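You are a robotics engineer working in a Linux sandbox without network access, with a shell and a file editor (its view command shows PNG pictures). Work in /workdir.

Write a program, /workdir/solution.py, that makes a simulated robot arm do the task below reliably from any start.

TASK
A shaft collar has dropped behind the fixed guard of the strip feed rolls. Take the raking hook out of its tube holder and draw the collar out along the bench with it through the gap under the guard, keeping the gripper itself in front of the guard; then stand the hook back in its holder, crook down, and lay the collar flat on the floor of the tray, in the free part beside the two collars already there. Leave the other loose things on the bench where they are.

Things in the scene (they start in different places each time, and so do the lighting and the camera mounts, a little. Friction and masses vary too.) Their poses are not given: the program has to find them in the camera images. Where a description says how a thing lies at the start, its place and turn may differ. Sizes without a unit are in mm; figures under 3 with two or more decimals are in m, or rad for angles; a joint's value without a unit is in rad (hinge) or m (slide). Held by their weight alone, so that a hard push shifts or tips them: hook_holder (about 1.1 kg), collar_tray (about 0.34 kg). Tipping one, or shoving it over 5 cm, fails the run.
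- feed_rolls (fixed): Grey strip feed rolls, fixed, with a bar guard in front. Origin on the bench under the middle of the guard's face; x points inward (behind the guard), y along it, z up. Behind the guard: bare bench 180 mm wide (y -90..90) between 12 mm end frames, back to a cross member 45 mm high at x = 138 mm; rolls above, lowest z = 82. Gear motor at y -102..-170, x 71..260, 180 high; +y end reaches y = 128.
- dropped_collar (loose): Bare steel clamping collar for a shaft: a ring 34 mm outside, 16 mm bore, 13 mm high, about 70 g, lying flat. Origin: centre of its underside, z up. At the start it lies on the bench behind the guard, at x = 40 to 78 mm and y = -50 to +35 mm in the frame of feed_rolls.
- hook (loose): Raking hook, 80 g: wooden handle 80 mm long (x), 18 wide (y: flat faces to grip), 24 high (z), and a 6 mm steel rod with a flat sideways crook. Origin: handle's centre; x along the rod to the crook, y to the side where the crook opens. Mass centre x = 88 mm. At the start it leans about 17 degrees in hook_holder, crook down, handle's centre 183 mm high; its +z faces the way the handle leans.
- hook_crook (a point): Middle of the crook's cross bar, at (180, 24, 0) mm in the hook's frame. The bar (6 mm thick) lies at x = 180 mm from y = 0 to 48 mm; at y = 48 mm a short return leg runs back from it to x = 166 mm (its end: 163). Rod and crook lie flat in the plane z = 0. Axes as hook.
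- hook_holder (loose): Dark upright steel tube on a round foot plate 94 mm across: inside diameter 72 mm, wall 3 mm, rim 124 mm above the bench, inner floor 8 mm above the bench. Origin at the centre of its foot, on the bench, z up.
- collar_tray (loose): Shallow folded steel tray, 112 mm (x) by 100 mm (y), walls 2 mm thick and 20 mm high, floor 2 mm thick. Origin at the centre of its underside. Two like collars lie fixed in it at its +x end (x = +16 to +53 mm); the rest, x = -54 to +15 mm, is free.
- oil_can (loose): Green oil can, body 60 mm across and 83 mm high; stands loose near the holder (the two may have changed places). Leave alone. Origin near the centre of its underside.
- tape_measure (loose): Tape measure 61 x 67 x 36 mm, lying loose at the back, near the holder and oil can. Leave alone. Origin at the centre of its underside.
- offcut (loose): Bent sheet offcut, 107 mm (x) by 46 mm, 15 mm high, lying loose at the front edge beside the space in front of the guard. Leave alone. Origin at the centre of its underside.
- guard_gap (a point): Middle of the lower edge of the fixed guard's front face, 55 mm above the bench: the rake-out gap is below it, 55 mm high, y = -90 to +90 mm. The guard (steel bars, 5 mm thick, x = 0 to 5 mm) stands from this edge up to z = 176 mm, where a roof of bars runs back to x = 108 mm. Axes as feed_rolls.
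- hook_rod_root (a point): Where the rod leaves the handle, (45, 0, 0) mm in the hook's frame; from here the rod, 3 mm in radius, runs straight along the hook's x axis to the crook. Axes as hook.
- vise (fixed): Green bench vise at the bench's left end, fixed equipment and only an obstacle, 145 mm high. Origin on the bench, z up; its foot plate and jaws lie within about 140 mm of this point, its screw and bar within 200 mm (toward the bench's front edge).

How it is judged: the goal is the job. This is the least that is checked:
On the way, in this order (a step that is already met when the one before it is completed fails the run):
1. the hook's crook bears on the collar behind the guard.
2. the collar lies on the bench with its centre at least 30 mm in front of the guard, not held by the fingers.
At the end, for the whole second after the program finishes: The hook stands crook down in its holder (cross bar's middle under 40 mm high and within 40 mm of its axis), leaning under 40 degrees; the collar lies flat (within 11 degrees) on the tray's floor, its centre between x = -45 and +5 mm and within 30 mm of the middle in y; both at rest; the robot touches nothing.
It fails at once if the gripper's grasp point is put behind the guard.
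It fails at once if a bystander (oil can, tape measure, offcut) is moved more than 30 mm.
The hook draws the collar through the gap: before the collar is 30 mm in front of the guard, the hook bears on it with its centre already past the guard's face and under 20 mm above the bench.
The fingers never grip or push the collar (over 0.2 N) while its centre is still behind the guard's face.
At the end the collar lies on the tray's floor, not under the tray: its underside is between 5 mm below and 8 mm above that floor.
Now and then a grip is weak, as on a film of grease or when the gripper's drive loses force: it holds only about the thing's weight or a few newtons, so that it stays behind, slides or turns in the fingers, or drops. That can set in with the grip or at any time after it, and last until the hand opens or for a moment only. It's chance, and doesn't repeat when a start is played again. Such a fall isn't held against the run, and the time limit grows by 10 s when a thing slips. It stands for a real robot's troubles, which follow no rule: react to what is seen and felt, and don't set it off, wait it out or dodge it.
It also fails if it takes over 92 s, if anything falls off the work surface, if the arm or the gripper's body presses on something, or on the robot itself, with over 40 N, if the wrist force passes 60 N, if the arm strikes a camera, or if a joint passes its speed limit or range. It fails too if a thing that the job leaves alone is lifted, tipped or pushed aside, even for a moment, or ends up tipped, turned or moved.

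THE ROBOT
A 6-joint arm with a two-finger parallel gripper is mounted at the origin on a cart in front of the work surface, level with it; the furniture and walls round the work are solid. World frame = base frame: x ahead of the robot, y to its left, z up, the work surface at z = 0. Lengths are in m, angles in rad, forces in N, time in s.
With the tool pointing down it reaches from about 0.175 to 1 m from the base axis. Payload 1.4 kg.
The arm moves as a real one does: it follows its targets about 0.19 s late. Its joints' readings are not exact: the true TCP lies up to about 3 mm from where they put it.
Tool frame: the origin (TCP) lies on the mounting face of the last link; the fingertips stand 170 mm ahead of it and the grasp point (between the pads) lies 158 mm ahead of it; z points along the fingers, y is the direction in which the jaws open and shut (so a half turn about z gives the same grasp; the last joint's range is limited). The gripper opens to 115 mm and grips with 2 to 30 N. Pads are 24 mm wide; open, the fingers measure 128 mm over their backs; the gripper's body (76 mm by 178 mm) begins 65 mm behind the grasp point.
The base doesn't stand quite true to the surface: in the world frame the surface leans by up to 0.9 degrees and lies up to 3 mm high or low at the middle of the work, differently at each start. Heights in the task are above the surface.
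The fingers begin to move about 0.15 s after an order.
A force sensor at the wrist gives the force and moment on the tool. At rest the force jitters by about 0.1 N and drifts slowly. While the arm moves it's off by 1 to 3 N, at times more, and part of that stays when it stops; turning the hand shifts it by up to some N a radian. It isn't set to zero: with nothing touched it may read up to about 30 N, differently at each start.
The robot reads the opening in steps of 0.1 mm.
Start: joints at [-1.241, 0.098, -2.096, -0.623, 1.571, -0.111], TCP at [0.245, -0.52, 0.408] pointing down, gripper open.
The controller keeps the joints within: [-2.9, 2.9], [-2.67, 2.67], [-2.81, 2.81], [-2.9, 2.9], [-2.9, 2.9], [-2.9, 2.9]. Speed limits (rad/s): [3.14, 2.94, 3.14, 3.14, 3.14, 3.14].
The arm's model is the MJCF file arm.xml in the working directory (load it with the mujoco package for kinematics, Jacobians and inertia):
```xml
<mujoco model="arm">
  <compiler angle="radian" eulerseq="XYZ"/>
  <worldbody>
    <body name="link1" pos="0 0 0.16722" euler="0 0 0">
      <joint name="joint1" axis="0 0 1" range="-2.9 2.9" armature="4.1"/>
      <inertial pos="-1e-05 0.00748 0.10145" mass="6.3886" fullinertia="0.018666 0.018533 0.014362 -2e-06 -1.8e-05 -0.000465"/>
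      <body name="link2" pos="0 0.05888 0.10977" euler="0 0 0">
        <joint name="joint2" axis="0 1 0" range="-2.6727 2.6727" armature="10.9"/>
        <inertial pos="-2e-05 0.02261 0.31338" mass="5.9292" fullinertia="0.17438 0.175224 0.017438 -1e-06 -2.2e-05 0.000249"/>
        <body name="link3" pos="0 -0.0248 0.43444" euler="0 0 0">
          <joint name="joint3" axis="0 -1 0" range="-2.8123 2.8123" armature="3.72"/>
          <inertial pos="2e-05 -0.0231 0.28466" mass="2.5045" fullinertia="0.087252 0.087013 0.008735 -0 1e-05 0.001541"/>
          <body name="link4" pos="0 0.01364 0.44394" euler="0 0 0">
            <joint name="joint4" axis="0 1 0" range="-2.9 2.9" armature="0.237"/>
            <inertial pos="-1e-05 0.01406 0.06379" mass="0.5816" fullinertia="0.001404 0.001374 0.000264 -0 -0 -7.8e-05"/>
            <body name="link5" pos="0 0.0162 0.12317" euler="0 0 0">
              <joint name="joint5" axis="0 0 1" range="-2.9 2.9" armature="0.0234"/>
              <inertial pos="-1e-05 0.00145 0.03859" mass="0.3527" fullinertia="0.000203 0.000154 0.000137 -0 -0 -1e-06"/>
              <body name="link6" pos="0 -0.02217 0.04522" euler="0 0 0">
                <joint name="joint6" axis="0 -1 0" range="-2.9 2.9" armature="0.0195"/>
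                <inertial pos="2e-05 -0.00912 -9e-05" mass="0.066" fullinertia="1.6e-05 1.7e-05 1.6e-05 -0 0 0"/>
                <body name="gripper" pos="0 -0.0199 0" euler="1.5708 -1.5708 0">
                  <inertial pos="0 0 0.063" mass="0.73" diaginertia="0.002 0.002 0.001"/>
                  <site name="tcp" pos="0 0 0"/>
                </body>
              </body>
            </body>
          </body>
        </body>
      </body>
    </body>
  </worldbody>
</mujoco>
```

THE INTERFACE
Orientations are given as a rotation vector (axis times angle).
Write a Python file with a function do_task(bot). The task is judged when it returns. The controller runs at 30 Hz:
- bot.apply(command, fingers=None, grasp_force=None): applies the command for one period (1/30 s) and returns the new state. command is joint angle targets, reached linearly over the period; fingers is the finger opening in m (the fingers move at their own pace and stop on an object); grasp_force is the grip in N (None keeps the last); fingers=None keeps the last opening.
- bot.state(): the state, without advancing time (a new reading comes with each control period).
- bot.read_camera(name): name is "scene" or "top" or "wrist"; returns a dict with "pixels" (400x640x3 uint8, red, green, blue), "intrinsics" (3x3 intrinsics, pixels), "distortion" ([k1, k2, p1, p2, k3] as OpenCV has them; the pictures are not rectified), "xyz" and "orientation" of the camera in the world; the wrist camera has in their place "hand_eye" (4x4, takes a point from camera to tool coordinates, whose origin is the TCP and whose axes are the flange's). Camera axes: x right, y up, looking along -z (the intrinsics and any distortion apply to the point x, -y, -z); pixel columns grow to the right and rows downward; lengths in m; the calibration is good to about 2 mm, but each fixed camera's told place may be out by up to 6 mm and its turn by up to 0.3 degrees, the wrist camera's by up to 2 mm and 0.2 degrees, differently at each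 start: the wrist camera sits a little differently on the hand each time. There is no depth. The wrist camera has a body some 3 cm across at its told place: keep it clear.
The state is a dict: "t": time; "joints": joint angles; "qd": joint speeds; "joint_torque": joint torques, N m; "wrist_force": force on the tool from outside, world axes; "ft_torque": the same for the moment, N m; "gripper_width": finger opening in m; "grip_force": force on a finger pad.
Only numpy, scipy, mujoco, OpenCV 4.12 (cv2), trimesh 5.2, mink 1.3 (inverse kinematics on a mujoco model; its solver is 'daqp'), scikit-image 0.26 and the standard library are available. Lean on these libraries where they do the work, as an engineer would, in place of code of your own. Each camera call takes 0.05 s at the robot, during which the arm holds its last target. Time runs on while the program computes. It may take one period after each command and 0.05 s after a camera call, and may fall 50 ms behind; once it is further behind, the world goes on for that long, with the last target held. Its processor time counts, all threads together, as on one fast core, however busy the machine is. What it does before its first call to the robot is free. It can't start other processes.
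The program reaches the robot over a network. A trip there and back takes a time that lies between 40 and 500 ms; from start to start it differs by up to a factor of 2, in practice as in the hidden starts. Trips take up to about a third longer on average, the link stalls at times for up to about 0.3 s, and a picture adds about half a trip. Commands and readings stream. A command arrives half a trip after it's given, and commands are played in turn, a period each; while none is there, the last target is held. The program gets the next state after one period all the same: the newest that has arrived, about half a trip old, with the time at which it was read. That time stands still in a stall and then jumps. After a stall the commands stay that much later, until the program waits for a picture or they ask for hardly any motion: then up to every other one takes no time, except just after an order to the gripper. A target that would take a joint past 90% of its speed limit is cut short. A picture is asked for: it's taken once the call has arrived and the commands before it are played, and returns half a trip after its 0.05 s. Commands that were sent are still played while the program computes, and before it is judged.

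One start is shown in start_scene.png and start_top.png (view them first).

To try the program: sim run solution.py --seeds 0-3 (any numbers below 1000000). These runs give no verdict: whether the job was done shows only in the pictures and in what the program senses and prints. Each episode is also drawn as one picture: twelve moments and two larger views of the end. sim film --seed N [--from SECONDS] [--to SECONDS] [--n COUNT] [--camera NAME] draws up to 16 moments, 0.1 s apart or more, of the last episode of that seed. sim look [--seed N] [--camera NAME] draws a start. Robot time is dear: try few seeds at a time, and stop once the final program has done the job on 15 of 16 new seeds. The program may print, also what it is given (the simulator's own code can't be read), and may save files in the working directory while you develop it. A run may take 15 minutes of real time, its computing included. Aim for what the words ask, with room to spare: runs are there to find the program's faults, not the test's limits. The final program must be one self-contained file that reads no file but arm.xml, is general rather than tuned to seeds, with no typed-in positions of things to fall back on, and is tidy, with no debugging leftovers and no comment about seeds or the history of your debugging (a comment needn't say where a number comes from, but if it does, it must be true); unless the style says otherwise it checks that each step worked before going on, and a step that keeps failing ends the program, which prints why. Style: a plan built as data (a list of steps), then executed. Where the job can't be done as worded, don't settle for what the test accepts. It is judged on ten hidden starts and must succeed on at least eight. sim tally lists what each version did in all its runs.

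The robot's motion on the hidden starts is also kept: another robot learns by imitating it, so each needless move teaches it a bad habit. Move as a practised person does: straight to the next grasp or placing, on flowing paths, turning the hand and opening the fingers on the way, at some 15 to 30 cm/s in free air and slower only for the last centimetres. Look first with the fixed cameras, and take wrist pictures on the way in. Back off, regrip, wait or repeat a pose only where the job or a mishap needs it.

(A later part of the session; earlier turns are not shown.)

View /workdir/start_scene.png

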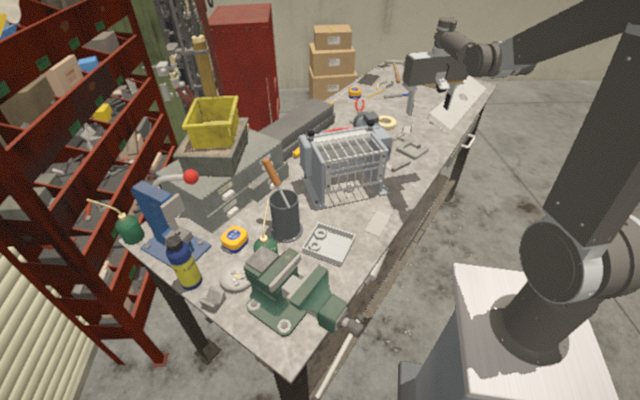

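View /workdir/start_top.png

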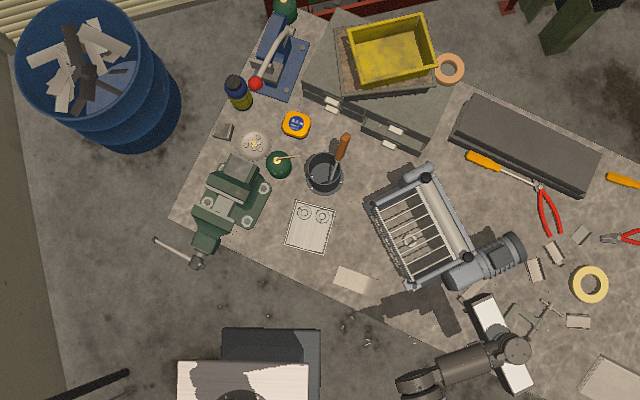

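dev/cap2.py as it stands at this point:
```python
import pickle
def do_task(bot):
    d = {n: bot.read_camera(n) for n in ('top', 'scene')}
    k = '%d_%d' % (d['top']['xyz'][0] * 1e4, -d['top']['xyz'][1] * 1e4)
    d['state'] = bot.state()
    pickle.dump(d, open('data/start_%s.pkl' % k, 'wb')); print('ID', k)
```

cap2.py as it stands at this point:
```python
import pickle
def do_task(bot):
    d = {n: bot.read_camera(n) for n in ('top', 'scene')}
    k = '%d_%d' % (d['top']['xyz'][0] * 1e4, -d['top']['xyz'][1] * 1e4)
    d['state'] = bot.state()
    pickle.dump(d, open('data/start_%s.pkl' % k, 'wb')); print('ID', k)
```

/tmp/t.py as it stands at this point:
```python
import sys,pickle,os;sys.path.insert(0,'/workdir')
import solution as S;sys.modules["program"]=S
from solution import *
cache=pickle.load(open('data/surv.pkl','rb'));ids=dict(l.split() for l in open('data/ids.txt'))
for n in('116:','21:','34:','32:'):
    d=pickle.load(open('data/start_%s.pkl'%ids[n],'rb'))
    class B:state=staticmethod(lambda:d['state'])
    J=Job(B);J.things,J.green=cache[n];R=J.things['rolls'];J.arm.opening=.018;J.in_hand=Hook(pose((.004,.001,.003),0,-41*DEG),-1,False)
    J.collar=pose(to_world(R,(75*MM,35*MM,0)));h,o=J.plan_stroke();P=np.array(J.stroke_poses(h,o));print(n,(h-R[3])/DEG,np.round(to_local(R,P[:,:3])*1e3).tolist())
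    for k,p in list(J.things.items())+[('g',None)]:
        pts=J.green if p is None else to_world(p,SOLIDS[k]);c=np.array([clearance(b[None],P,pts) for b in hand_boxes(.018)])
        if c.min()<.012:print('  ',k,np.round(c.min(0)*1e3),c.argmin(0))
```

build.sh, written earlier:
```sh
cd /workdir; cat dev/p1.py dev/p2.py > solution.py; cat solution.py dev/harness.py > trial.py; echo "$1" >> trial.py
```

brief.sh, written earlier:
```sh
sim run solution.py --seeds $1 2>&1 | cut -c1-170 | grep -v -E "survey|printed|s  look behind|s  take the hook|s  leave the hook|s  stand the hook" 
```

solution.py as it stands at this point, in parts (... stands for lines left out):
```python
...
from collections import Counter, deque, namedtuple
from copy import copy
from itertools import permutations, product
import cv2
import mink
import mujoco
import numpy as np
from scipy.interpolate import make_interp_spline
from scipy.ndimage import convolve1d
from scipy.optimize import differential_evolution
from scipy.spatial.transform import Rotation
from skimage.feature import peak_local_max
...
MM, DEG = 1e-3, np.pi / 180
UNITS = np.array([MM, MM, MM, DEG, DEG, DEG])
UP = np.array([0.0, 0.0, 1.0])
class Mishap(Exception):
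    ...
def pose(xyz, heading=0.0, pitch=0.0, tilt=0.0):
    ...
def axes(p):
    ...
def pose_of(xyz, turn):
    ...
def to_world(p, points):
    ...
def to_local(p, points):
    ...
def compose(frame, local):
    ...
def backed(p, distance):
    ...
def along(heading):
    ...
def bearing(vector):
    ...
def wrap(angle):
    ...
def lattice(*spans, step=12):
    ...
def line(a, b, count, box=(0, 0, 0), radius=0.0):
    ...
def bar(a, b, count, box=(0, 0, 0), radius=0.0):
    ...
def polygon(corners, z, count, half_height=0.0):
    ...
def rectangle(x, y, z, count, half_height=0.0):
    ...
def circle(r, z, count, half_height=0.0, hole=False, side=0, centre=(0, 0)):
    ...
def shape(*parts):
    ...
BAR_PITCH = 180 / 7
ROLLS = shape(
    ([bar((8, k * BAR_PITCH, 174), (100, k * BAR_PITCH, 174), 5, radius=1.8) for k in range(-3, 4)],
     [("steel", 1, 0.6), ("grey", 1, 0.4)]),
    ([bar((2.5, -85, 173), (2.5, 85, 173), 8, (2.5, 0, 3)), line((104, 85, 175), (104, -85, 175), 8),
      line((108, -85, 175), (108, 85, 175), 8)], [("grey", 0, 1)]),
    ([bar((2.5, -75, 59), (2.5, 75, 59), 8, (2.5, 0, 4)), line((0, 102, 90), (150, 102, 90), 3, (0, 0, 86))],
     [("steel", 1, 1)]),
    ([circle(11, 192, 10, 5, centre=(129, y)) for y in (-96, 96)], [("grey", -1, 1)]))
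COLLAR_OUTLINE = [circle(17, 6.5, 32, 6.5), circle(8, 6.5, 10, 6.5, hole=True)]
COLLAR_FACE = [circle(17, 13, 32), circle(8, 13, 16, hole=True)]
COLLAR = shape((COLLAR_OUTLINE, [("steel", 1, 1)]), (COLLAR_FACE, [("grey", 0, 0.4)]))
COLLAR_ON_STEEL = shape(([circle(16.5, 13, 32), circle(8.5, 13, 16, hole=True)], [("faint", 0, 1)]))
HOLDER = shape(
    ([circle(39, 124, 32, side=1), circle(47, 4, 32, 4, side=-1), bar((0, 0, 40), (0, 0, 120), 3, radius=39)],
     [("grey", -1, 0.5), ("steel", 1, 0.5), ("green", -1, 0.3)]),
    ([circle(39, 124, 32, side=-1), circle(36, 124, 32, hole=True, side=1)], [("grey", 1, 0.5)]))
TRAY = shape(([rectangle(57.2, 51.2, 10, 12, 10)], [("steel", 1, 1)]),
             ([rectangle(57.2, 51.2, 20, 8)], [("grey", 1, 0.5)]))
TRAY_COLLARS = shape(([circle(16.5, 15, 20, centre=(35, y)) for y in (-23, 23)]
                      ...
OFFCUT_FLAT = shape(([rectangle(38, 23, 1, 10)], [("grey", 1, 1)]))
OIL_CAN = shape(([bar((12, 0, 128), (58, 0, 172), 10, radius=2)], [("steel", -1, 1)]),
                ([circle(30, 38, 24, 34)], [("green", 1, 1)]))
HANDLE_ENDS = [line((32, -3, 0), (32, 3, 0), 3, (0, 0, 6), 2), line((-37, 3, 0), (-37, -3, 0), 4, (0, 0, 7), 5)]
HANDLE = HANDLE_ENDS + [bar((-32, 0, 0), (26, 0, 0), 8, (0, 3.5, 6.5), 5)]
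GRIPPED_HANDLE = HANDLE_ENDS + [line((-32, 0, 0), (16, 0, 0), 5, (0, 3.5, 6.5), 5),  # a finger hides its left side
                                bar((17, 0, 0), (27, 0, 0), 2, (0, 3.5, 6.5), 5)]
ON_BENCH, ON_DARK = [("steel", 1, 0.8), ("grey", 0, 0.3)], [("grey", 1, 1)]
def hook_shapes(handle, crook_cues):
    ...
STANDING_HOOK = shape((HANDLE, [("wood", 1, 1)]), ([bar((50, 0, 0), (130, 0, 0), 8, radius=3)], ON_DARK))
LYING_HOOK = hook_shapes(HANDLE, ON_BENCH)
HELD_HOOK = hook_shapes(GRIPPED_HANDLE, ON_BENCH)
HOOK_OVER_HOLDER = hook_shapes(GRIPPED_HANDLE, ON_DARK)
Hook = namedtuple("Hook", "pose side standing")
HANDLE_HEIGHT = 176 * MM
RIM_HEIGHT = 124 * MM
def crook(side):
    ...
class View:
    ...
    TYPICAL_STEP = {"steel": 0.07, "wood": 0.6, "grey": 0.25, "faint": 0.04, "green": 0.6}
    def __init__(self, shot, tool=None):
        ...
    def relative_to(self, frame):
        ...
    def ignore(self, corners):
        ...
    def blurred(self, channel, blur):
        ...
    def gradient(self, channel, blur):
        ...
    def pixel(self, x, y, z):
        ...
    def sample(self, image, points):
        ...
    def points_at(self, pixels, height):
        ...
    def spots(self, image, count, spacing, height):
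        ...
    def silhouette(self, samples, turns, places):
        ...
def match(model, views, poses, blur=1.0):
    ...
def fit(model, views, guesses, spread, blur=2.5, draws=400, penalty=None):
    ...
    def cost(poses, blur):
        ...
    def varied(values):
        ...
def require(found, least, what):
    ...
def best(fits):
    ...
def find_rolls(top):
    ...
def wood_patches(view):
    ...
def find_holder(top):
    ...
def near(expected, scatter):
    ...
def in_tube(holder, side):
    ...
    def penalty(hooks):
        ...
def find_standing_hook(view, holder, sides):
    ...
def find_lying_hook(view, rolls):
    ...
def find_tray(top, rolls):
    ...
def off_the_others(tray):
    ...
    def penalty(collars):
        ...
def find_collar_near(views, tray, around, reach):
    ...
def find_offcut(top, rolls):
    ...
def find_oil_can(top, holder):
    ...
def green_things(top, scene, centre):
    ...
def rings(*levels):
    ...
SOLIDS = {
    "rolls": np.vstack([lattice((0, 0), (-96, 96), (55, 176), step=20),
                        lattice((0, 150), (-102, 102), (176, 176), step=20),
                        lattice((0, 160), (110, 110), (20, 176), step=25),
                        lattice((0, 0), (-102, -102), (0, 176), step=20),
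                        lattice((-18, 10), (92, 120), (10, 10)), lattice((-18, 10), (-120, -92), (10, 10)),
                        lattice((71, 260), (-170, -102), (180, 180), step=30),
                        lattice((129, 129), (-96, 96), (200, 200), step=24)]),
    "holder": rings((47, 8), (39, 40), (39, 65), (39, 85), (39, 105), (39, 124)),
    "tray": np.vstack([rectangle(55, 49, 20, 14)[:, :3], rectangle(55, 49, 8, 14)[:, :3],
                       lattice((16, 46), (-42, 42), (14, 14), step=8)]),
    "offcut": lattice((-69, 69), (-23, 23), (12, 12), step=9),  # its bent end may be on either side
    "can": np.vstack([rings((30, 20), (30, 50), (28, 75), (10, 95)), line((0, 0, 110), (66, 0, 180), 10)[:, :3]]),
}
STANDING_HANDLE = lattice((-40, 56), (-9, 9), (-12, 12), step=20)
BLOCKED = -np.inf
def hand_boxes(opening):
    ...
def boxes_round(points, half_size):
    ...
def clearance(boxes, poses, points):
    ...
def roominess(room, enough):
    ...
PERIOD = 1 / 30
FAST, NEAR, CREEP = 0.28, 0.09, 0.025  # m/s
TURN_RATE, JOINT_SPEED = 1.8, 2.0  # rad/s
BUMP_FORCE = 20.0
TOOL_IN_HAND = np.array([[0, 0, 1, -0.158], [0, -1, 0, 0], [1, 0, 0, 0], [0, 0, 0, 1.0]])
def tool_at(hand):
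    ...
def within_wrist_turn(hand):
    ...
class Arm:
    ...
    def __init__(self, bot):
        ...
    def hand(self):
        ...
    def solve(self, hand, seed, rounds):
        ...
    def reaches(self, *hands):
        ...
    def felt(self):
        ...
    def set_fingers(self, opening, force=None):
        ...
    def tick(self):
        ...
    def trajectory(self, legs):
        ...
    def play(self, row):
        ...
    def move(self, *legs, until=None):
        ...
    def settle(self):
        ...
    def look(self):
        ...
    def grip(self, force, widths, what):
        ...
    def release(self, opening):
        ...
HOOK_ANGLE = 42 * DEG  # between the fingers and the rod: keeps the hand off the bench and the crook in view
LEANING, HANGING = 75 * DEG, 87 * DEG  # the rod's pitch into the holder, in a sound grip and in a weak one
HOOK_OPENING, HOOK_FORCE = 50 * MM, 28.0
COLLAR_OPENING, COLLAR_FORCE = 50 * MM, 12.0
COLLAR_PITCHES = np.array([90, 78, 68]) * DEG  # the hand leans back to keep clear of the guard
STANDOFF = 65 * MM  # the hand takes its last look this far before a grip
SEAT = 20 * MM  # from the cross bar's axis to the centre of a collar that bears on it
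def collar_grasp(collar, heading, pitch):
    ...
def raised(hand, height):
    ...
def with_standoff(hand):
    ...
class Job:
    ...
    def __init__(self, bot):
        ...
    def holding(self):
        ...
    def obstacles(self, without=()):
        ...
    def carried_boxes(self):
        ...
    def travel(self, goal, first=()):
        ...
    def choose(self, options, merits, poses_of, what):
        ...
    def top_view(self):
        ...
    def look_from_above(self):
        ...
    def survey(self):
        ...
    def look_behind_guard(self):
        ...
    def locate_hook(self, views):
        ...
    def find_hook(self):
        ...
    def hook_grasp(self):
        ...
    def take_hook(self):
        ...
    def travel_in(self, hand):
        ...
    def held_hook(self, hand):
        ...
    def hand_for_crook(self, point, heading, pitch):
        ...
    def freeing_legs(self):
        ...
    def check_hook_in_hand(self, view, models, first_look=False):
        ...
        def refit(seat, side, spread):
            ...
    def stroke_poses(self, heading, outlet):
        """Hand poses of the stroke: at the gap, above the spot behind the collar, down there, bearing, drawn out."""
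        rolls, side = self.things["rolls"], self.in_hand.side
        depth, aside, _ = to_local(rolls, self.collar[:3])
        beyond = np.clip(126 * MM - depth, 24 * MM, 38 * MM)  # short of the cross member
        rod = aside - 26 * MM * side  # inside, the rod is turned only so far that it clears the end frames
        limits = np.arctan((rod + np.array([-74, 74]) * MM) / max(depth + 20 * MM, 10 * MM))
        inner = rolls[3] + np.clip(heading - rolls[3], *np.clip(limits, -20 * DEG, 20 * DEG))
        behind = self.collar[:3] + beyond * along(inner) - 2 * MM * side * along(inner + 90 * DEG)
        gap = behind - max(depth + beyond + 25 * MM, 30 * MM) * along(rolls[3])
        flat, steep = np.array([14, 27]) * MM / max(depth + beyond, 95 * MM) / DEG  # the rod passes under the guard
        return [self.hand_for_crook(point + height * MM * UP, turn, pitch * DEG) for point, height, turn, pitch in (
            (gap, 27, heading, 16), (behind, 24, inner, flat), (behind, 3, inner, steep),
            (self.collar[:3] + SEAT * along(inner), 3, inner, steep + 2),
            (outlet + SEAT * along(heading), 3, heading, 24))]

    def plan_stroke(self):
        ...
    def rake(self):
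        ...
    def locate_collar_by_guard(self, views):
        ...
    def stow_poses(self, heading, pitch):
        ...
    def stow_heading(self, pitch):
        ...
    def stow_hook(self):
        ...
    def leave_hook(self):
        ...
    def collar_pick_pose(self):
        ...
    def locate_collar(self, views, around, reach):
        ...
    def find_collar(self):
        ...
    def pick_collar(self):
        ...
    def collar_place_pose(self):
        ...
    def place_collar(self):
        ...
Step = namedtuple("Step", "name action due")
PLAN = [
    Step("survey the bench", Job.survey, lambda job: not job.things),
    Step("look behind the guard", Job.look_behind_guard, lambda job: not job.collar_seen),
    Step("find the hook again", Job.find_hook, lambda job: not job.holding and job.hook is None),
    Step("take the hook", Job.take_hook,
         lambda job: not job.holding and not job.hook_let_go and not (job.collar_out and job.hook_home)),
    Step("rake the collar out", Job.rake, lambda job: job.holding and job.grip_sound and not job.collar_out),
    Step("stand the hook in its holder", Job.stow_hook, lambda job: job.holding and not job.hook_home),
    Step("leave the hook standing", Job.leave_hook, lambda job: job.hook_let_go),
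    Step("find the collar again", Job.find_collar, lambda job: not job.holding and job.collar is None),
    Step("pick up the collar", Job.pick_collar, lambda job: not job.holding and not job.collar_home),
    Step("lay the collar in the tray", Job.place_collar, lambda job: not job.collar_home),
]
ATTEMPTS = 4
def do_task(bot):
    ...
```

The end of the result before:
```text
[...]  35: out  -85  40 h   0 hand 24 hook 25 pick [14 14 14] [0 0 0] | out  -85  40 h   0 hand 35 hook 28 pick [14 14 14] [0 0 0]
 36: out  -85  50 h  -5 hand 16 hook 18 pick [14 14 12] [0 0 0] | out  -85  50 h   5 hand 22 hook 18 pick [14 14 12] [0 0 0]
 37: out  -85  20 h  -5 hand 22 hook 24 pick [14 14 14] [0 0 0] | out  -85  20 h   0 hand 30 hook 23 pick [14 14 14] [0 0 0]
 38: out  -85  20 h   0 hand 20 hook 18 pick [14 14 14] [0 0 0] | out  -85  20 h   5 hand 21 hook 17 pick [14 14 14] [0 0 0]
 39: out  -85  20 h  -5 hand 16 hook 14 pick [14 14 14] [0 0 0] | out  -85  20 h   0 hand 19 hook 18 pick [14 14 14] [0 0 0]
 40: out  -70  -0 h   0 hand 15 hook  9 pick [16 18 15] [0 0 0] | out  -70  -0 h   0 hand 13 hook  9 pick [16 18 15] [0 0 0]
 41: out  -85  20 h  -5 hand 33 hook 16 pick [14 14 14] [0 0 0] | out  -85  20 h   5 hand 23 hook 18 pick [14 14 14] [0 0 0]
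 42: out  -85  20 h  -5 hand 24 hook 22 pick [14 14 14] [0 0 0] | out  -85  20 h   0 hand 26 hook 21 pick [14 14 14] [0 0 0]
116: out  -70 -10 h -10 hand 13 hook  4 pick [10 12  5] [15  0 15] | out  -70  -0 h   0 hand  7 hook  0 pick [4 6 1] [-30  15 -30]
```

```bash
cd /workdir && sim run trial.py --seeds 11,21,116 2>&1 | cut -c1-170 | grep -v -E "survey|printed|drawn|STANDING|HOLDER|HELD|grip the hook"; python dev/audit.py $(grep -E "^(11|21|116):" data/ids.txt | cut -d' ' -f2)
```

View /tmp/audit.png

```text
seed 11: ran (34.99 s, 1.54 s of it while the program computed)
  peaks (forces smoothed over 0.04 s; joint_speed as a share of its limit): {'wrist_N': 5.76, 'joint_speed': 0.62}
    ID 3547_1895
      0.0 s  look behind the guard
          fit ROLLS          [ 392.9 -336.2   -6.5  -71.3    0.     0. ] 0.36 137ms
          fit COLLAR         [ 435.  -371.7   -6.5    0.     0.     0. ] 0.50 48ms
      2.9 s  take the hook
      7.2 s  rake the collar out
          choose rake [ 380. -128.   71.  -74.   58.   10.] room [32. 37. 43. 38. 16.] [-85.  50.   0.]
          in hand [  4.8   0.2   2.5  -7.7 -42.3  -7.7] w 19.9 True
          choose rake [ 379. -127.   73.  -74.   58.   11.] room [34. 39. 44. 38. 15.] [-85.  50.   0.]
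          touch True dz to end 5.8
          in hand [  5.4   0.1   2.6  -7.6 -42.5  -7.4] w 19.8 True
          fit COLLAR         [ 415.9 -244.3   -6.5    0.     0.     0. ] 0.54 48ms
     17.4 s  stand the hook in its holder
          choose stand the hook in its holder [ 627. -195.  338.  -82.  117.    3.] room [136.  92.  33.] 
          in hand [  5.6   0.2   2.3  -7.8 -42.9  -7.6] w 19.8 True
     22.4 s  leave the hook standing
          choose grip the collar [ 416. -244.   11.  -71.   78.    0.] room [14. 42.] 
     24.5 s  pick up the collar
          choose grip the collar [ 416. -244.   11.  -71.   78.    0.] room [14. 40.] 
          fit COLLAR         [ 415.  -244.1   -6.5    0.     0.     0. ] 0.61 40ms
          collar in tray frame [  23.3 -133.6    0. ]
     26.4 s  lay the collar in the tray
          choose lay the collar down [ 446. -107.   13.  -16.   78.    0.] room [12. 23.] 
          fit TRAY           [ 463.7 -115.5   -5.   -30.8    0.     0. ] 0.49 76ms
          touch False dz to end 2.1
          fit COLLAR         [ 441.1 -111.1   -5.     0.     0.     0. ] 0.11 48ms
          collar in tray frame [-18.5  -0.7   2. ]
     30.9 s  done
seed 21: ran (34.47 s, 1.65 s of it while the program computed)
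  peaks (forces smoothed over 0.04 s; joint_speed as a share of its limit): {'wrist_N': 8.49, 'joint_speed': 0.62}
    ID 4043_1959
      0.0 s  look behind the guard
          fit ROLLS          [ 470.1 -371.     3.2  -69.9    0.     0. ] 0.33 117ms
          fit COLLAR         [ 522.2 -422.3    3.2    0.     0.     0. ] 0.42 48ms
      2.9 s  take the hook
      7.1 s  rake the collar out
          choose rake [ 431. -169.   81.  -58.   58.   -7.] room [31. 21. 19. 26. 34.] [-70. -30.   0.]
          in hand [  6.3   2.1   2.8   7.1 -41.4   9.3] w 20.0 True
          choose rake [ 428. -167.   84.  -56.   57.  -11.] room [29. 21. 20. 26. 38.] [-70. -30.   0.]
          touch True dz to end 4.2
          in hand [  6.5   2.2   2.8   7.3 -41.6   9.5] w 19.9 True
          fit COLLAR         [ 422.7 -317.     3.2    0.     0.     0. ] 0.40 47ms
     16.7 s  stand the hook in its holder
          choose stand the hook in its holder [ 622. -111.  349.  -43.  116.   -2.] room [156. 107.  68.] 
          in hand [  6.4   2.3   2.9   5.7 -41.7   8.2] w 19.9 True
     21.7 s  leave the hook standing
          choose grip the collar [ 423. -317.   22.  -70.   68.    0.] room [18. 40.] 
     23.9 s  pick up the collar
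          choose grip the collar [ 423. -317.   22.  -70.   68.    0.] room [18. 40.] 
          fit COLLAR         [ 422.6 -316.9    3.2    0.     0.     0. ] 0.57 51ms
          collar in tray frame [  59.  -169.3    0. ]
     25.9 s  lay the collar in the tray
          choose lay the collar down [ 456. -133.   24.  -50.   68.    0.] room [10. 18.] 
          fit TRAY           [ 472.4 -143.5    1.   -35.2    0.     0. ] 0.45 75ms
          touch False dz to end 2.2
          fit COLLAR         [ 456.6 -129.9    1.     0.     0.     0. ] 0.14 60ms
          collar in tray frame [-18.5   0.7   2. ]
     30.4 s  done
seed 116: ran (34.13 s, 1.87 s of it while the program computed)
  peaks (forces smoothed over 0.04 s; joint_speed as a share of its limit): {'wrist_N': 7.69, 'joint_speed': 0.6}
    ID 3812_2095
      0.0 s  look behind the guard
          fit ROLLS          [ 440.2 -319.4    0.7  -67.1    0.     0. ] 0.38 151ms
          fit COLLAR         [ 465.9 -364.1    0.7    0.     0.     0. ] 0.53 60ms
      2.9 s  take the hook
      7.1 s  rake the collar out
          choose rake [ 392. -122.   78.  -67.   58.    0.] room [21. 10. 13. 20. 35.] [-70. -10.   0.]
          in hand [  4.6   2.6   3.3   0.5 -41.2   2.1] w 18.1 True
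          choose rake [ 401. -118.   79.  -71.   57.   -2.] room [13. 12. 15. 20. 27.] [-70. -20.   0.]
          touch True dz to end 5.5
          in hand [  4.7   2.7   3.8   0.7 -41.8   1.9] w 18.0 True
          fit COLLAR         [ 401.2 -265.3    0.7    0.     0.     0. ] 0.44 48ms
     17.1 s  stand the hook in its holder
          choose stand the hook in its holder [585. -84. 345. -71. 117.   0.] room [172. 122.  66.] 
          in hand [  4.6   2.5   3.5  -1.7 -42.    1.8] w 18.0 True
     21.9 s  leave the hook standing
          choose grip the collar [ 401. -265.   20.  -67.   68.    0.] room [13. 35.] 
     23.9 s  pick up the collar
          choose grip the collar [ 401. -265.   20.  -67.   68.    0.] room [12. 35.] 
          fit COLLAR         [ 401.2 -265.8    0.7    0.     0.     0. ] 0.57 63ms
          collar in tray frame [  8.2 -99.4   0. ]
     25.9 s  lay the collar in the tray
          choose lay the collar down [ 453. -176.   22.  -31.   68.    0.] room [10. 37.] 
          fit TRAY           [ 466.7 -190.1    1.1  -45.4    0.     0. ] 0.48 76ms
          touch False dz to end 1.9
          fit COLLAR         [ 438.8 -163.8    1.1    0.     0.     0. ] 0.11 48ms
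          collar in tray frame [-20.    0.7   2. ]
     30.1 s  done
3 run
3547_1895 grasp x max -16; hand/rolls 20@26.8 hand/tray 12@29.7 hand/offcut 19@25.8 hand/green 15@30.3 hook/rolls 6@13.8 hook/holder 4@22.0 hook/tray 16@16.5
4043_1959 grasp x max -20; hand/tray 10@29.1 hand/offcut 19@25.6 hand/can 19@13.6 hand/green 18@29.1 hook/rolls 7@12.9 hook/holder 4@7.6 hook/can 20@11.6
3812_2095 grasp x max -17; hand/tray 10@14.8 hand/offcut 16@25.3 hook/rolls 5@13.5 hook/holder 4@21.4 hook/tray 6@16.1
```

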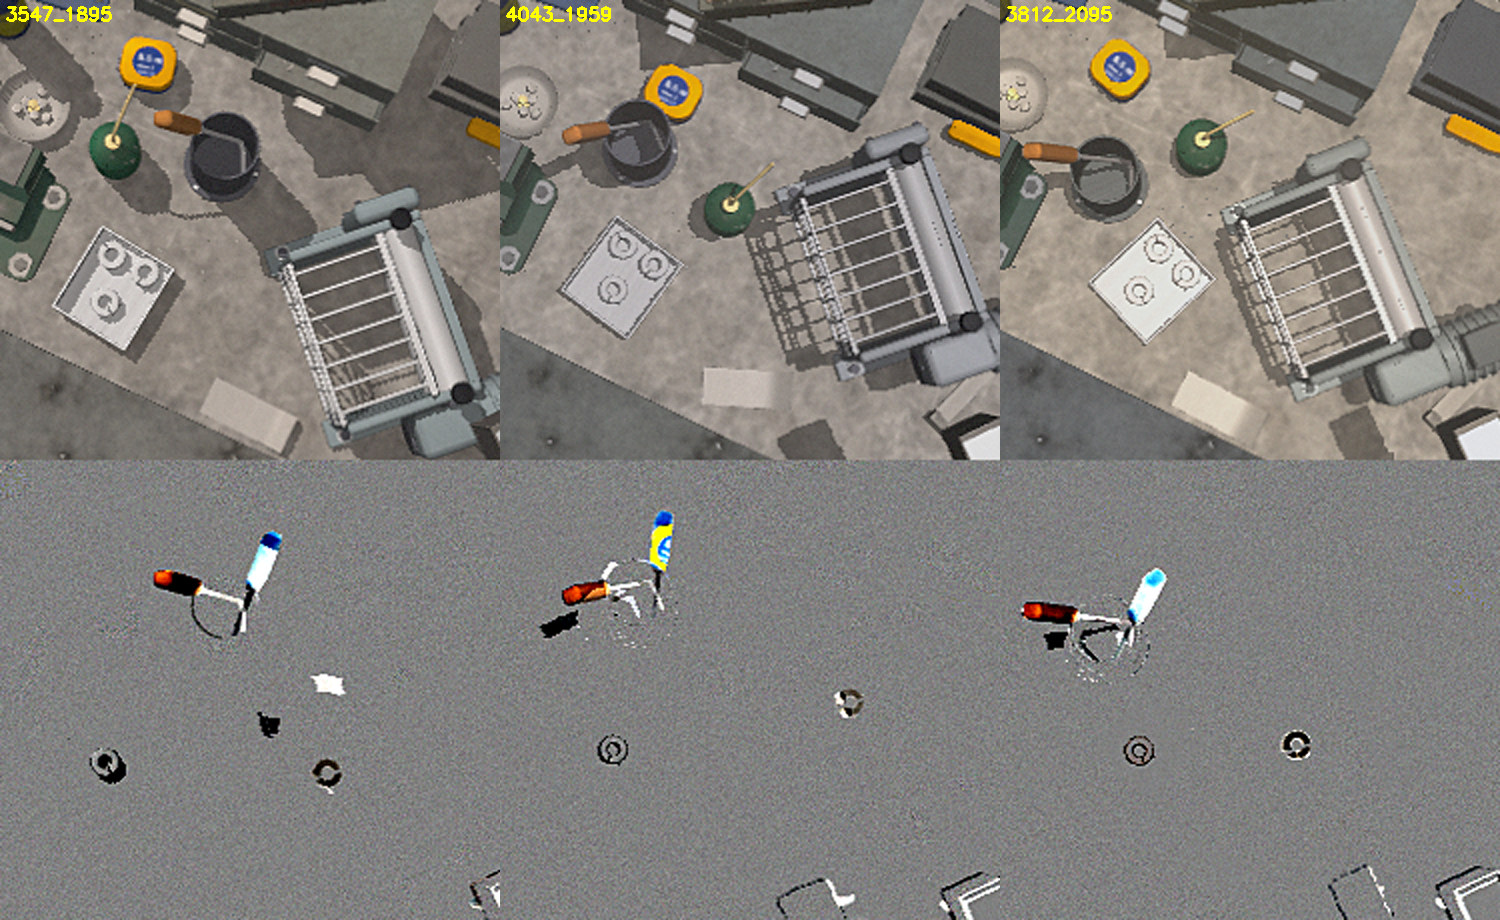

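```bash
cd /workdir && python - <<'EOF'
exec(open('dev/e.py').read())
rep(P2, "np.array([14, 27]) * MM", "np.array([13, 24]) * MM")
EOF
sh dev/build.sh ""; md5sum solution.py; sh dev/brief.sh 130-134 | grep -v drawn
```

```text
7ab951add8d5e169ac718d8a59852ce6  solution.py
seed 130: ran (30.9 s, 1.23 s of it while the program computed)
  peaks (forces smoothed over 0.04 s; joint_speed as a share of its limit): {'wrist_N': 5.29, 'joint_speed': 0.62}
      7.0 s  rake the collar out
     23.3 s  pick up the collar
     25.2 s  lay the collar in the tray
     29.6 s  done
seed 131: ran (30.76 s, 1.41 s of it while the program computed)
  peaks (forces smoothed over 0.04 s; joint_speed as a share of its limit): {'wrist_N': 2.94, 'joint_speed': 0.62}
      7.1 s  rake the collar out
     23.0 s  pick up the collar
     24.9 s  lay the collar in the tray
     29.4 s  done
seed 132: ran (30.97 s, 1.38 s of it while the program computed)
  peaks (forces smoothed over 0.04 s; joint_speed as a share of its limit): {'wrist_N': 4.94, 'joint_speed': 0.62}
      6.7 s  rake the collar out
     23.2 s  pick up the collar
     25.1 s  lay the collar in the tray
     29.6 s  done
seed 133: ran (30.92 s, 1.27 s of it while the program computed)
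  peaks (forces smoothed over 0.04 s; joint_speed as a share of its limit): {'wrist_N': 5.12, 'joint_speed': 0.62}
      6.9 s  rake the collar out
     23.1 s  pick up the collar
     25.1 s  lay the collar in the tray
     29.6 s  done
seed 134: ran (30.77 s, 1.4 s of it while the program computed)
  peaks (forces smoothed over 0.04 s; joint_speed as a share of its limit): {'wrist_N': 4.21, 'joint_speed': 0.61}
      6.6 s  rake the collar out
     22.9 s  pick up the collar
     24.8 s  lay the collar in the tray
     29.4 s  done
5 run
```

```bash
cd /workdir && sh dev/brief.sh 135-140 | grep -v drawn
```

```text
seed 135: ran (31.4 s, 1.51 s of it while the program computed)
  peaks (forces smoothed over 0.04 s; joint_speed as a share of its limit): {'wrist_N': 5.23, 'joint_speed': 0.6}
      6.5 s  rake the collar out
     24.0 s  pick up the collar
     25.9 s  lay the collar in the tray
     30.1 s  done
seed 136: ran (31.39 s, 1.52 s of it while the program computed)
  peaks (forces smoothed over 0.04 s; joint_speed as a share of its limit): {'wrist_N': 6.84, 'joint_speed': 0.6}
      6.7 s  rake the collar out
     23.7 s  pick up the collar
     25.6 s  lay the collar in the tray
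     30.1 s  done
seed 137: ran (35.86 s, 2.01 s of it while the program computed)
  peaks (forces smoothed over 0.04 s; joint_speed as a share of its limit): {'wrist_N': 39.09, 'joint_speed': 0.63}
      6.7 s  rake the collar out
             failed: the hand bumped into something
             failed: the hand bumped into something
             failed: the hand bumped into something
             failed: the hand bumped into something
    Giving up: 'stand the hook in its holder' failed 4 times, last because the hand bumped into something.
seed 138: ran (32.26 s, 1.5 s of it while the program computed)
  peaks (forces smoothed over 0.04 s; joint_speed as a share of its limit): {'wrist_N': 4.0, 'joint_speed': 0.61}
      6.7 s  rake the collar out
     24.5 s  pick up the collar
     26.6 s  lay the collar in the tray
     30.9 s  done
seed 139: ran (31.86 s, 1.43 s of it while the program computed)
  peaks (forces smoothed over 0.04 s; joint_speed as a share of its limit): {'wrist_N': 6.93, 'joint_speed': 0.6}
      7.0 s  rake the collar out
     23.8 s  pick up the collar
     25.8 s  lay the collar in the tray
     30.5 s  done
seed 140: ran (31.32 s, 1.41 s of it while the program computed)
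  peaks (forces smoothed over 0.04 s; joint_speed as a share of its limit): {'wrist_N': 5.37, 'joint_speed': 0.61}
      6.5 s  rake the collar out
     23.8 s  pick up the collar
     25.7 s  lay the collar in the tray
     30.0 s  done
6 run
```

View /workdir/pics/film_120_137.png

```bash
cd /workdir && ls pics/*137*; sim film --seed 137 --from 16.5 --to 24 --n 16 --camera wrist
```

```text
The path /workdir/pics/film_120_137.png does not exist. Please provide a valid path.
```

```text
pics/film_119_137.png
picture: /workdir/pics/part_5_137.png
```

View /workdir/pics/film_119_137.png

View /workdir/pics/part_5_137.png

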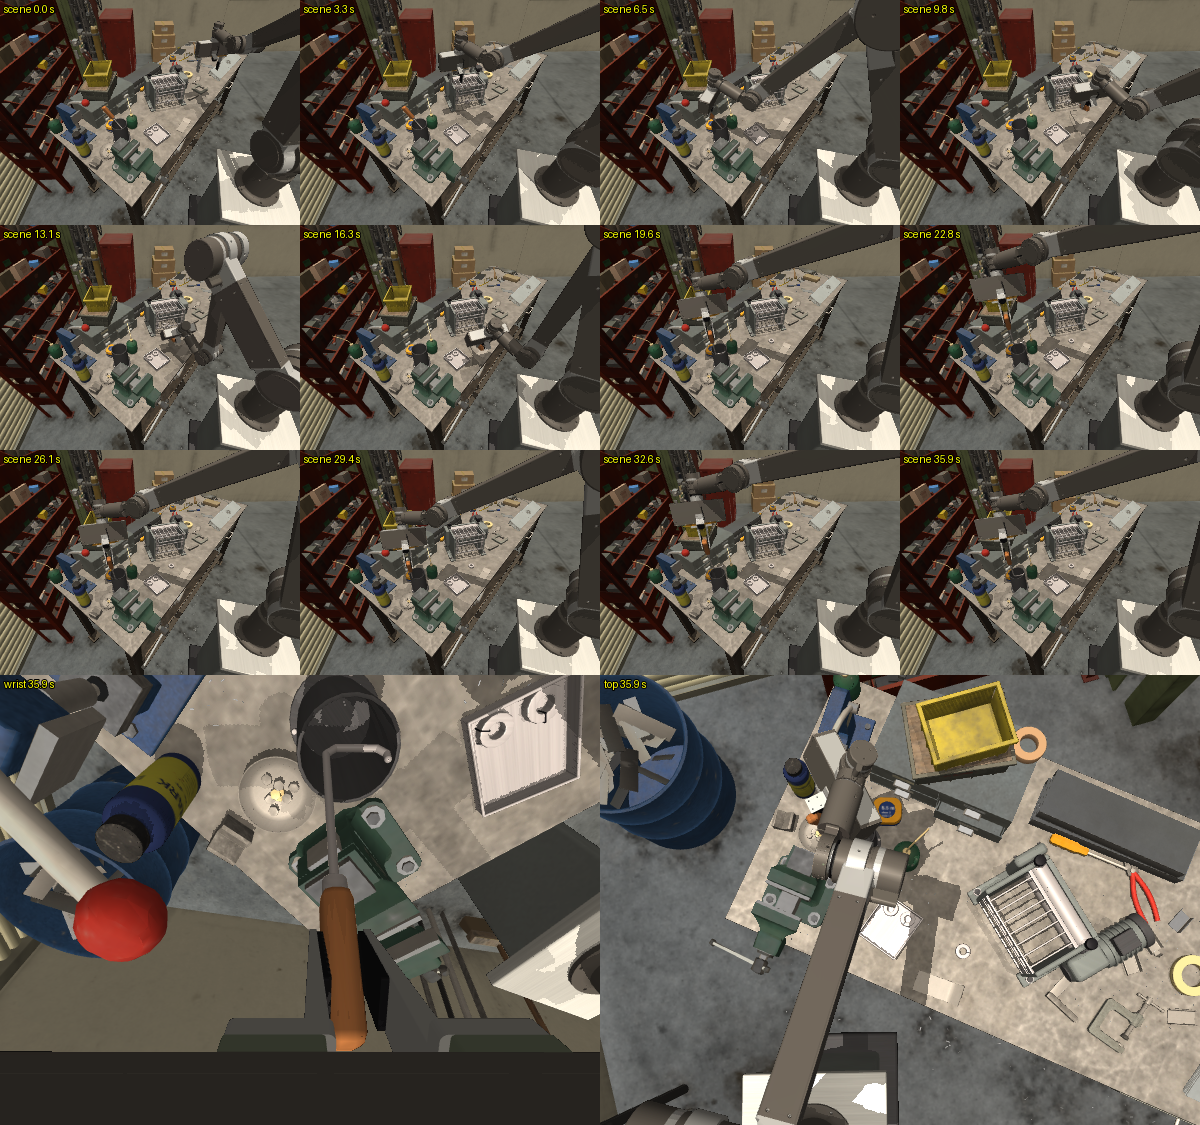

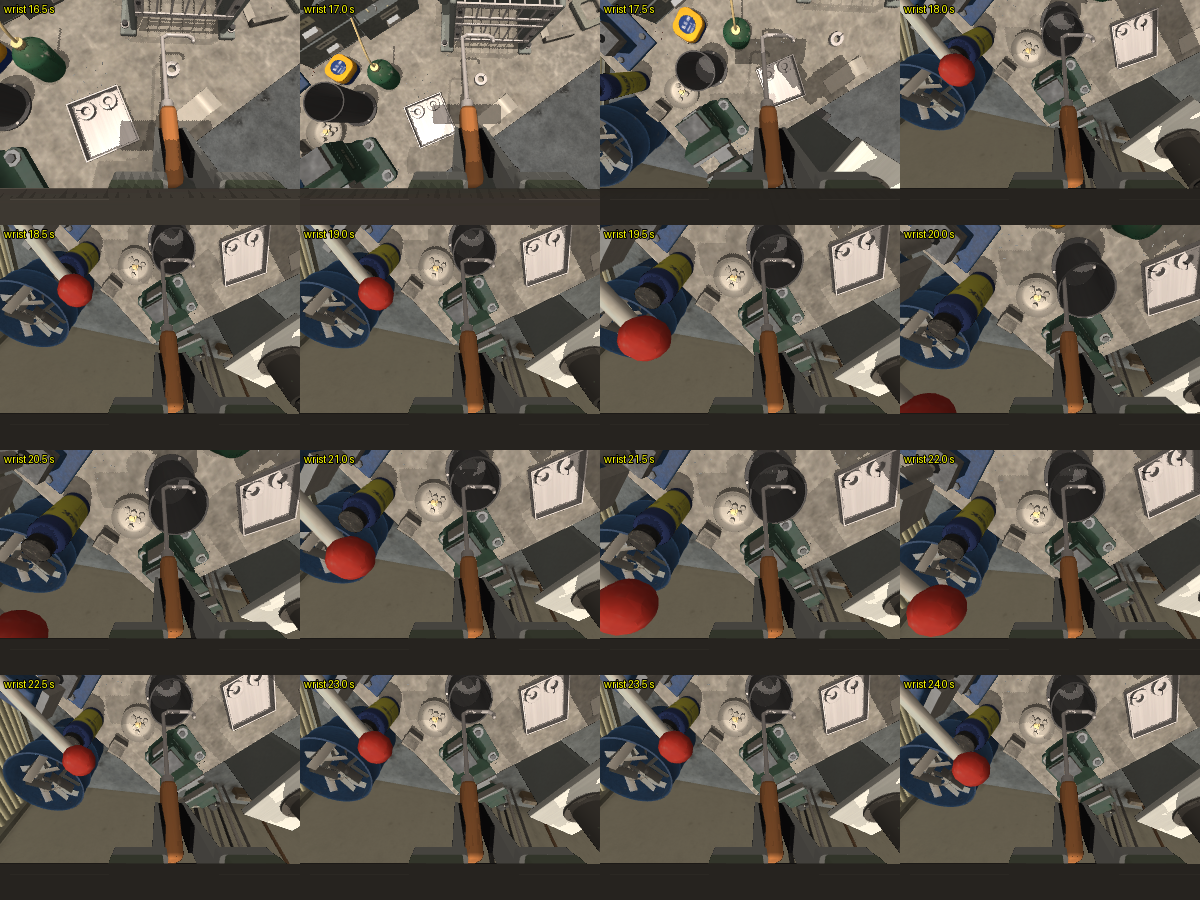

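```bash
cd /workdir && sim run cap2.py --seeds 137 2>&1 | grep -E "^seed.*ran|ID" | paste - - | awk '{print $2,$NF}' >> data/ids.txt
cat > /tmp/t.py <<'EOF'
import sys,pickle;sys.path.insert(0,'/workdir')
from solution import *
for l in open('data/ids.txt'):
    d=pickle.load(open('data/start_%s.pkl'%l.split()[1],'rb'));top,sc=View(d['top']),View(d['scene']);h=find_holder(top)
    def red(v):
        r=np.minimum(-v.channels['green'],2*-v.channels['green']+v.channels['steel']);r=cv2.GaussianBlur(r,(0,0),2)-cv2.GaussianBlur(r,(0,0),10);return r
    rt,rs=red(top),red(sc);px=peak_local_max(rt,8,num_peaks=3)[:,::-1]
    P=np.array([top.points_at(px,z) for z in np.arange(.1,.45,.003)]);s=sc.sample(rs,P);i=s[:,0].argmax()
    print(l.split()[0],np.round(P[i,0]*1e3),'%.2f'%s[i,0],np.round([rt[b,a] for a,b in px],2),'holder',np.round(h[:2]*1e3),'d %.0f'%(1e3*np.linalg.norm((h[:3]-P[i,0])[:2])))
a=cv2.resize(d['top']['pixels'][0:240,150:470,::-1],None,fx=3,fy=3,interpolation=cv2.INTER_CUBIC);b=cv2.resize(d['scene']['pixels'][80:320,70:390,::-1],None,fx=3,fy=3,interpolation=cv2.INTER_CUBIC)
cv2.imwrite('/tmp/a.png',np.hstack([a,b]))
EOF
python /tmp/t.py
```

View /tmp/a.png

```text
106: [742. -55. 289.] 0.45 [0.8  0.68 0.67] holder [ 627. -135.] d 139
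8: [755. -47. 286.] 0.60 [0.79 0.66 0.63] holder [ 621. -140.] d 163
9: [761. -41. 286.] 0.47 [0.78 0.66 0.63] holder [651. -89.] d 121
10: [753. -44. 289.] 0.52 [0.72 0.65 0.61] holder [ 592. -238.] d 252
11: [739. -44. 286.] 0.68 [0.77 0.66 0.62] holder [ 611. -243.] d 237
12: [743. -40. 298.] 0.48 [0.81 0.68 0.63] holder [ 642. -215.] d 202
13: [758. -44. 289.] 0.58 [0.71 0.61 0.57] holder [ 624. -266.] d 259
14: [745. -44. 286.] 0.54 [0.77 0.64 0.64] holder [ 581. -184.] d 216
15: [750. -44. 292.] 0.53 [0.69 0.62 0.61] holder [ 618. -258.] d 252
16: [751. -47. 277.] 0.64 [0.79 0.66 0.64] holder [ 600. -238.] d 243
17: [741. -47. 295.] 0.48 [0.66 0.58 0.55] holder [ 603. -232.] d 231
18: [744. -40. 295.] 0.61 [0.78 0.67 0.62] holder [ 631. -116.] d 137
19: [749. -41. 292.] 0.63 [0.72 0.66 0.6 ] holder [ 621. -267.] d 259
20: [743. -53. 286.] 0.62 [0.77 0.6  0.56] holder [ 634. -164.] d 155
21: [759. -41. 292.] 0.64 [0.69 0.67 0.61] holder [ 639. -152.] d 163
22: [757. -45. 277.] 0.58 [0.82 0.67 0.67] holder [ 582. -208.] d 239
23: [748. -50. 283.] 0.58 [0.75 0.63 0.62] holder [ 621. -212.] d 205
24: [739. -42. 292.] 0.67 [0.81 0.68 0.66] holder [ 618. -158.] d 168
25: [752. -43. 286.] 0.59 [0.71 0.59 0.57] holder [630. -94.] d 132
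26: [746. -45. 274.] 0.59 [0.77 0.64 0.57] holder [ 606. -260.] d 257
27: [753. -46. 283.] 0.66 [0.78 0.67 0.6 ] holder [ 603. -223.] d 232
28: [744. -37. 292.] 0.56 [0.8  0.69 0.64] holder [ 626. -236.] d 231
29: [741. -39. 295.] 0.58 [0.8  0.65 0.6 ] holder [ 616. -203.] d 206
30: [744. -52. 280.] 0.41 [0.74 0.65 0.62] holder [ 641. -117.] d 121
31: [751. -49. 295.] 0.59 [0.77 0.67 0.58] holder [ 618. -242.] d 234
32: [746. -35. 298.] 0.63 [0.82 0.69 0.61] holder [645. -77.] d 109
33: [752. -50. 283.] 0.59 [0.85 0.69 0.65] holder [ 595. -210.] d 224
34: [751. -51. 286.] 0.53 [0.66 0.59 0.48] holder [ 628. -139.] d 152
35: [747. -46. 295.] 0.65 [0.66 0.63 0.57] holder [ 659. -109.] d 108
36: [752. -45. 280.] 0.68 [0.75 0.62 0.61] holder [ 612. -255.] d 252
37: [753. -37. 286.] 0.55 [0.8  0.67 0.63] holder [ 625. -144.] d 167
38: [751. -38. 298.] 0.54 [0.73 0.64 0.56] holder [ 588. -255.] d 271
39: [747. -49. 295.] 0.58 [0.81 0.66 0.65] holder [ 631. -119.] d 136
40: [747. -48. 280.] 0.24 [0.78 0.64 0.54] holder [ 619. -149.] d 163
41: [745. -39. 292.] 0.66 [0.69 0.56 0.46] holder [ 615. -225.] d 227
42: [756. -51. 289.] 0.67 [0.7  0.61 0.53] holder [ 602. -139.] d 178
116: [749. -42. 292.] 0.66 [0.7  0.62 0.61] holder [ 579. -130.] d 191
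137: [743. -40. 286.] 0.66 [0.79 0.64 0.63] holder [ 645. -100.] d 115
```

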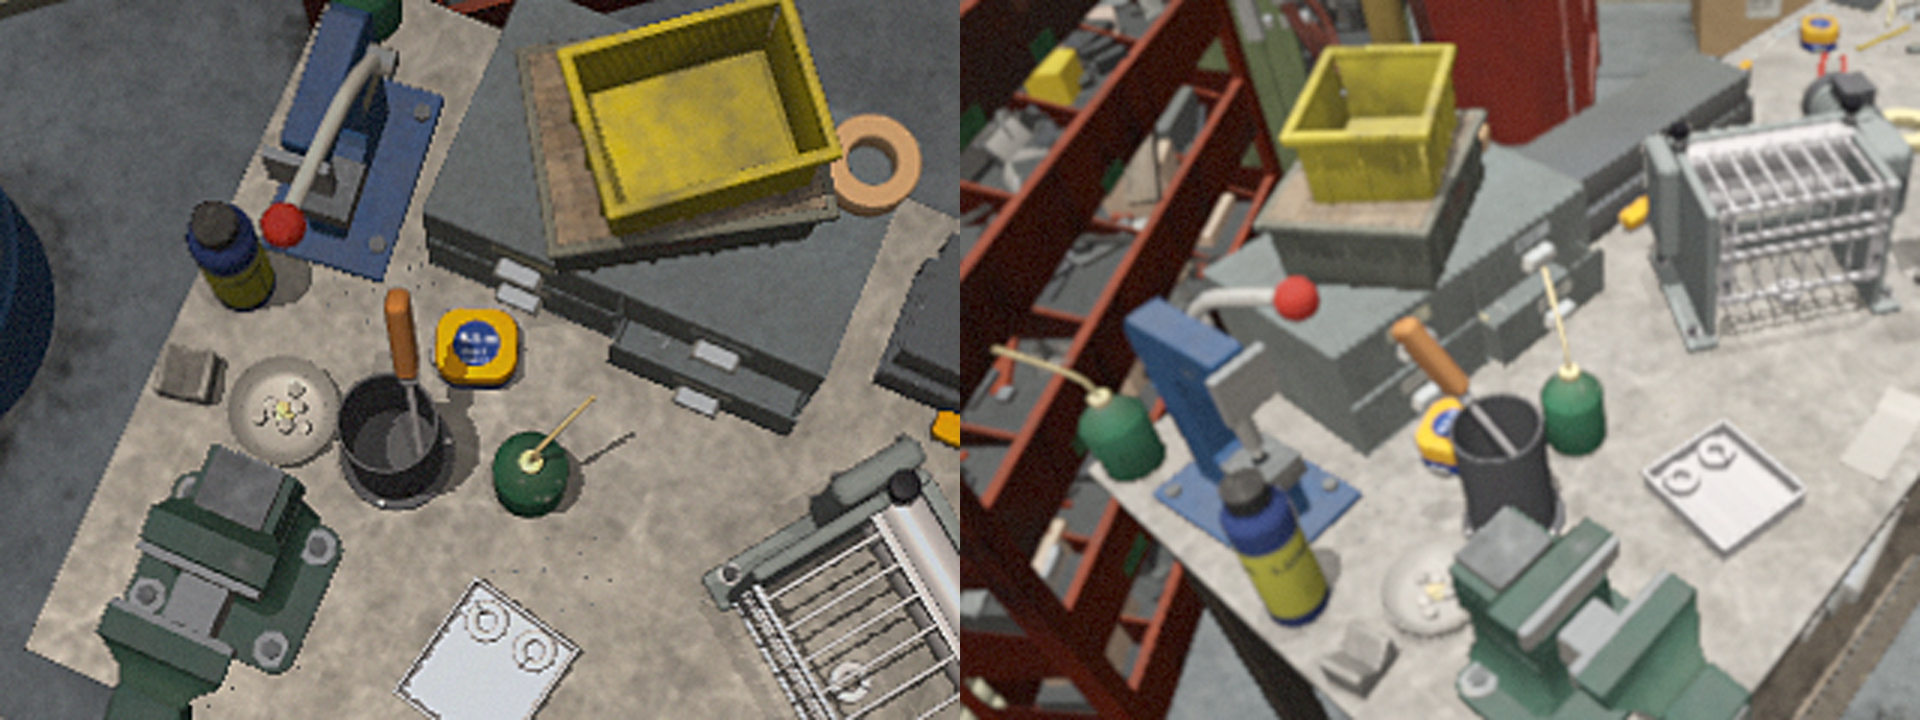

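```bash
cd /workdir && cat > /tmp/t.py <<'EOF'
import sys,pickle;sys.path.insert(0,'/workdir')
from solution import *
l=open('data/ids.txt').readlines()[-1]
d=pickle.load(open('data/start_%s.pkl'%l.split()[1],'rb'));top,sc=View(d['top']),View(d['scene'])
def tri(a,b):
    a=(150+a[0]/3-.33,a[1]/3-.33);b=(70+(b[0]-960)/3-.33,80+b[1]/3-.33)
    z=np.arange(0,.5,.002);A=np.array([top.points_at(a,h)[0] for h in z]);Bq=np.array([sc.points_at(b,h)[0] for h in z]);e=np.linalg.norm(A-Bq,axis=1);return np.round(A[e.argmin()]*1e3),round(e.min()*1e3)
for n,a,b in(('ball',(283,224),(1297,298)),('spray top',(216,224),(1243,482)),('bin nl',(610,218),(1410,138)),('bin nr',(838,155),(1454,46)),('crate nl',(556,258),(1440,237)),('lever bend',(350,90),(1205,296)),('punch nose',(272,152),(1215,378)),('punch nose2',(333,175),(1262,345)),('toolbox',(426,212),(1338,358))):print(n,tri(a,b))
EOF
python /tmp/t.py
```

```text
ball (array([744., -44., 288.]), 2)
spray top (array([789.,  22., 160.]), 0)
bin nl (array([ 745., -262.,  286.]), 14)
bin nr (array([ 785., -417.,  290.]), 2)
crate nl (array([ 743., -228.,  206.]), 10)
lever bend (array([859., -85., 236.]), 1)
punch nose (array([824., -27., 212.]), 1)
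punch nose2 (array([806., -70., 210.]), 3)
toolbox (array([ 802., -133.,  138.]), 4)
```

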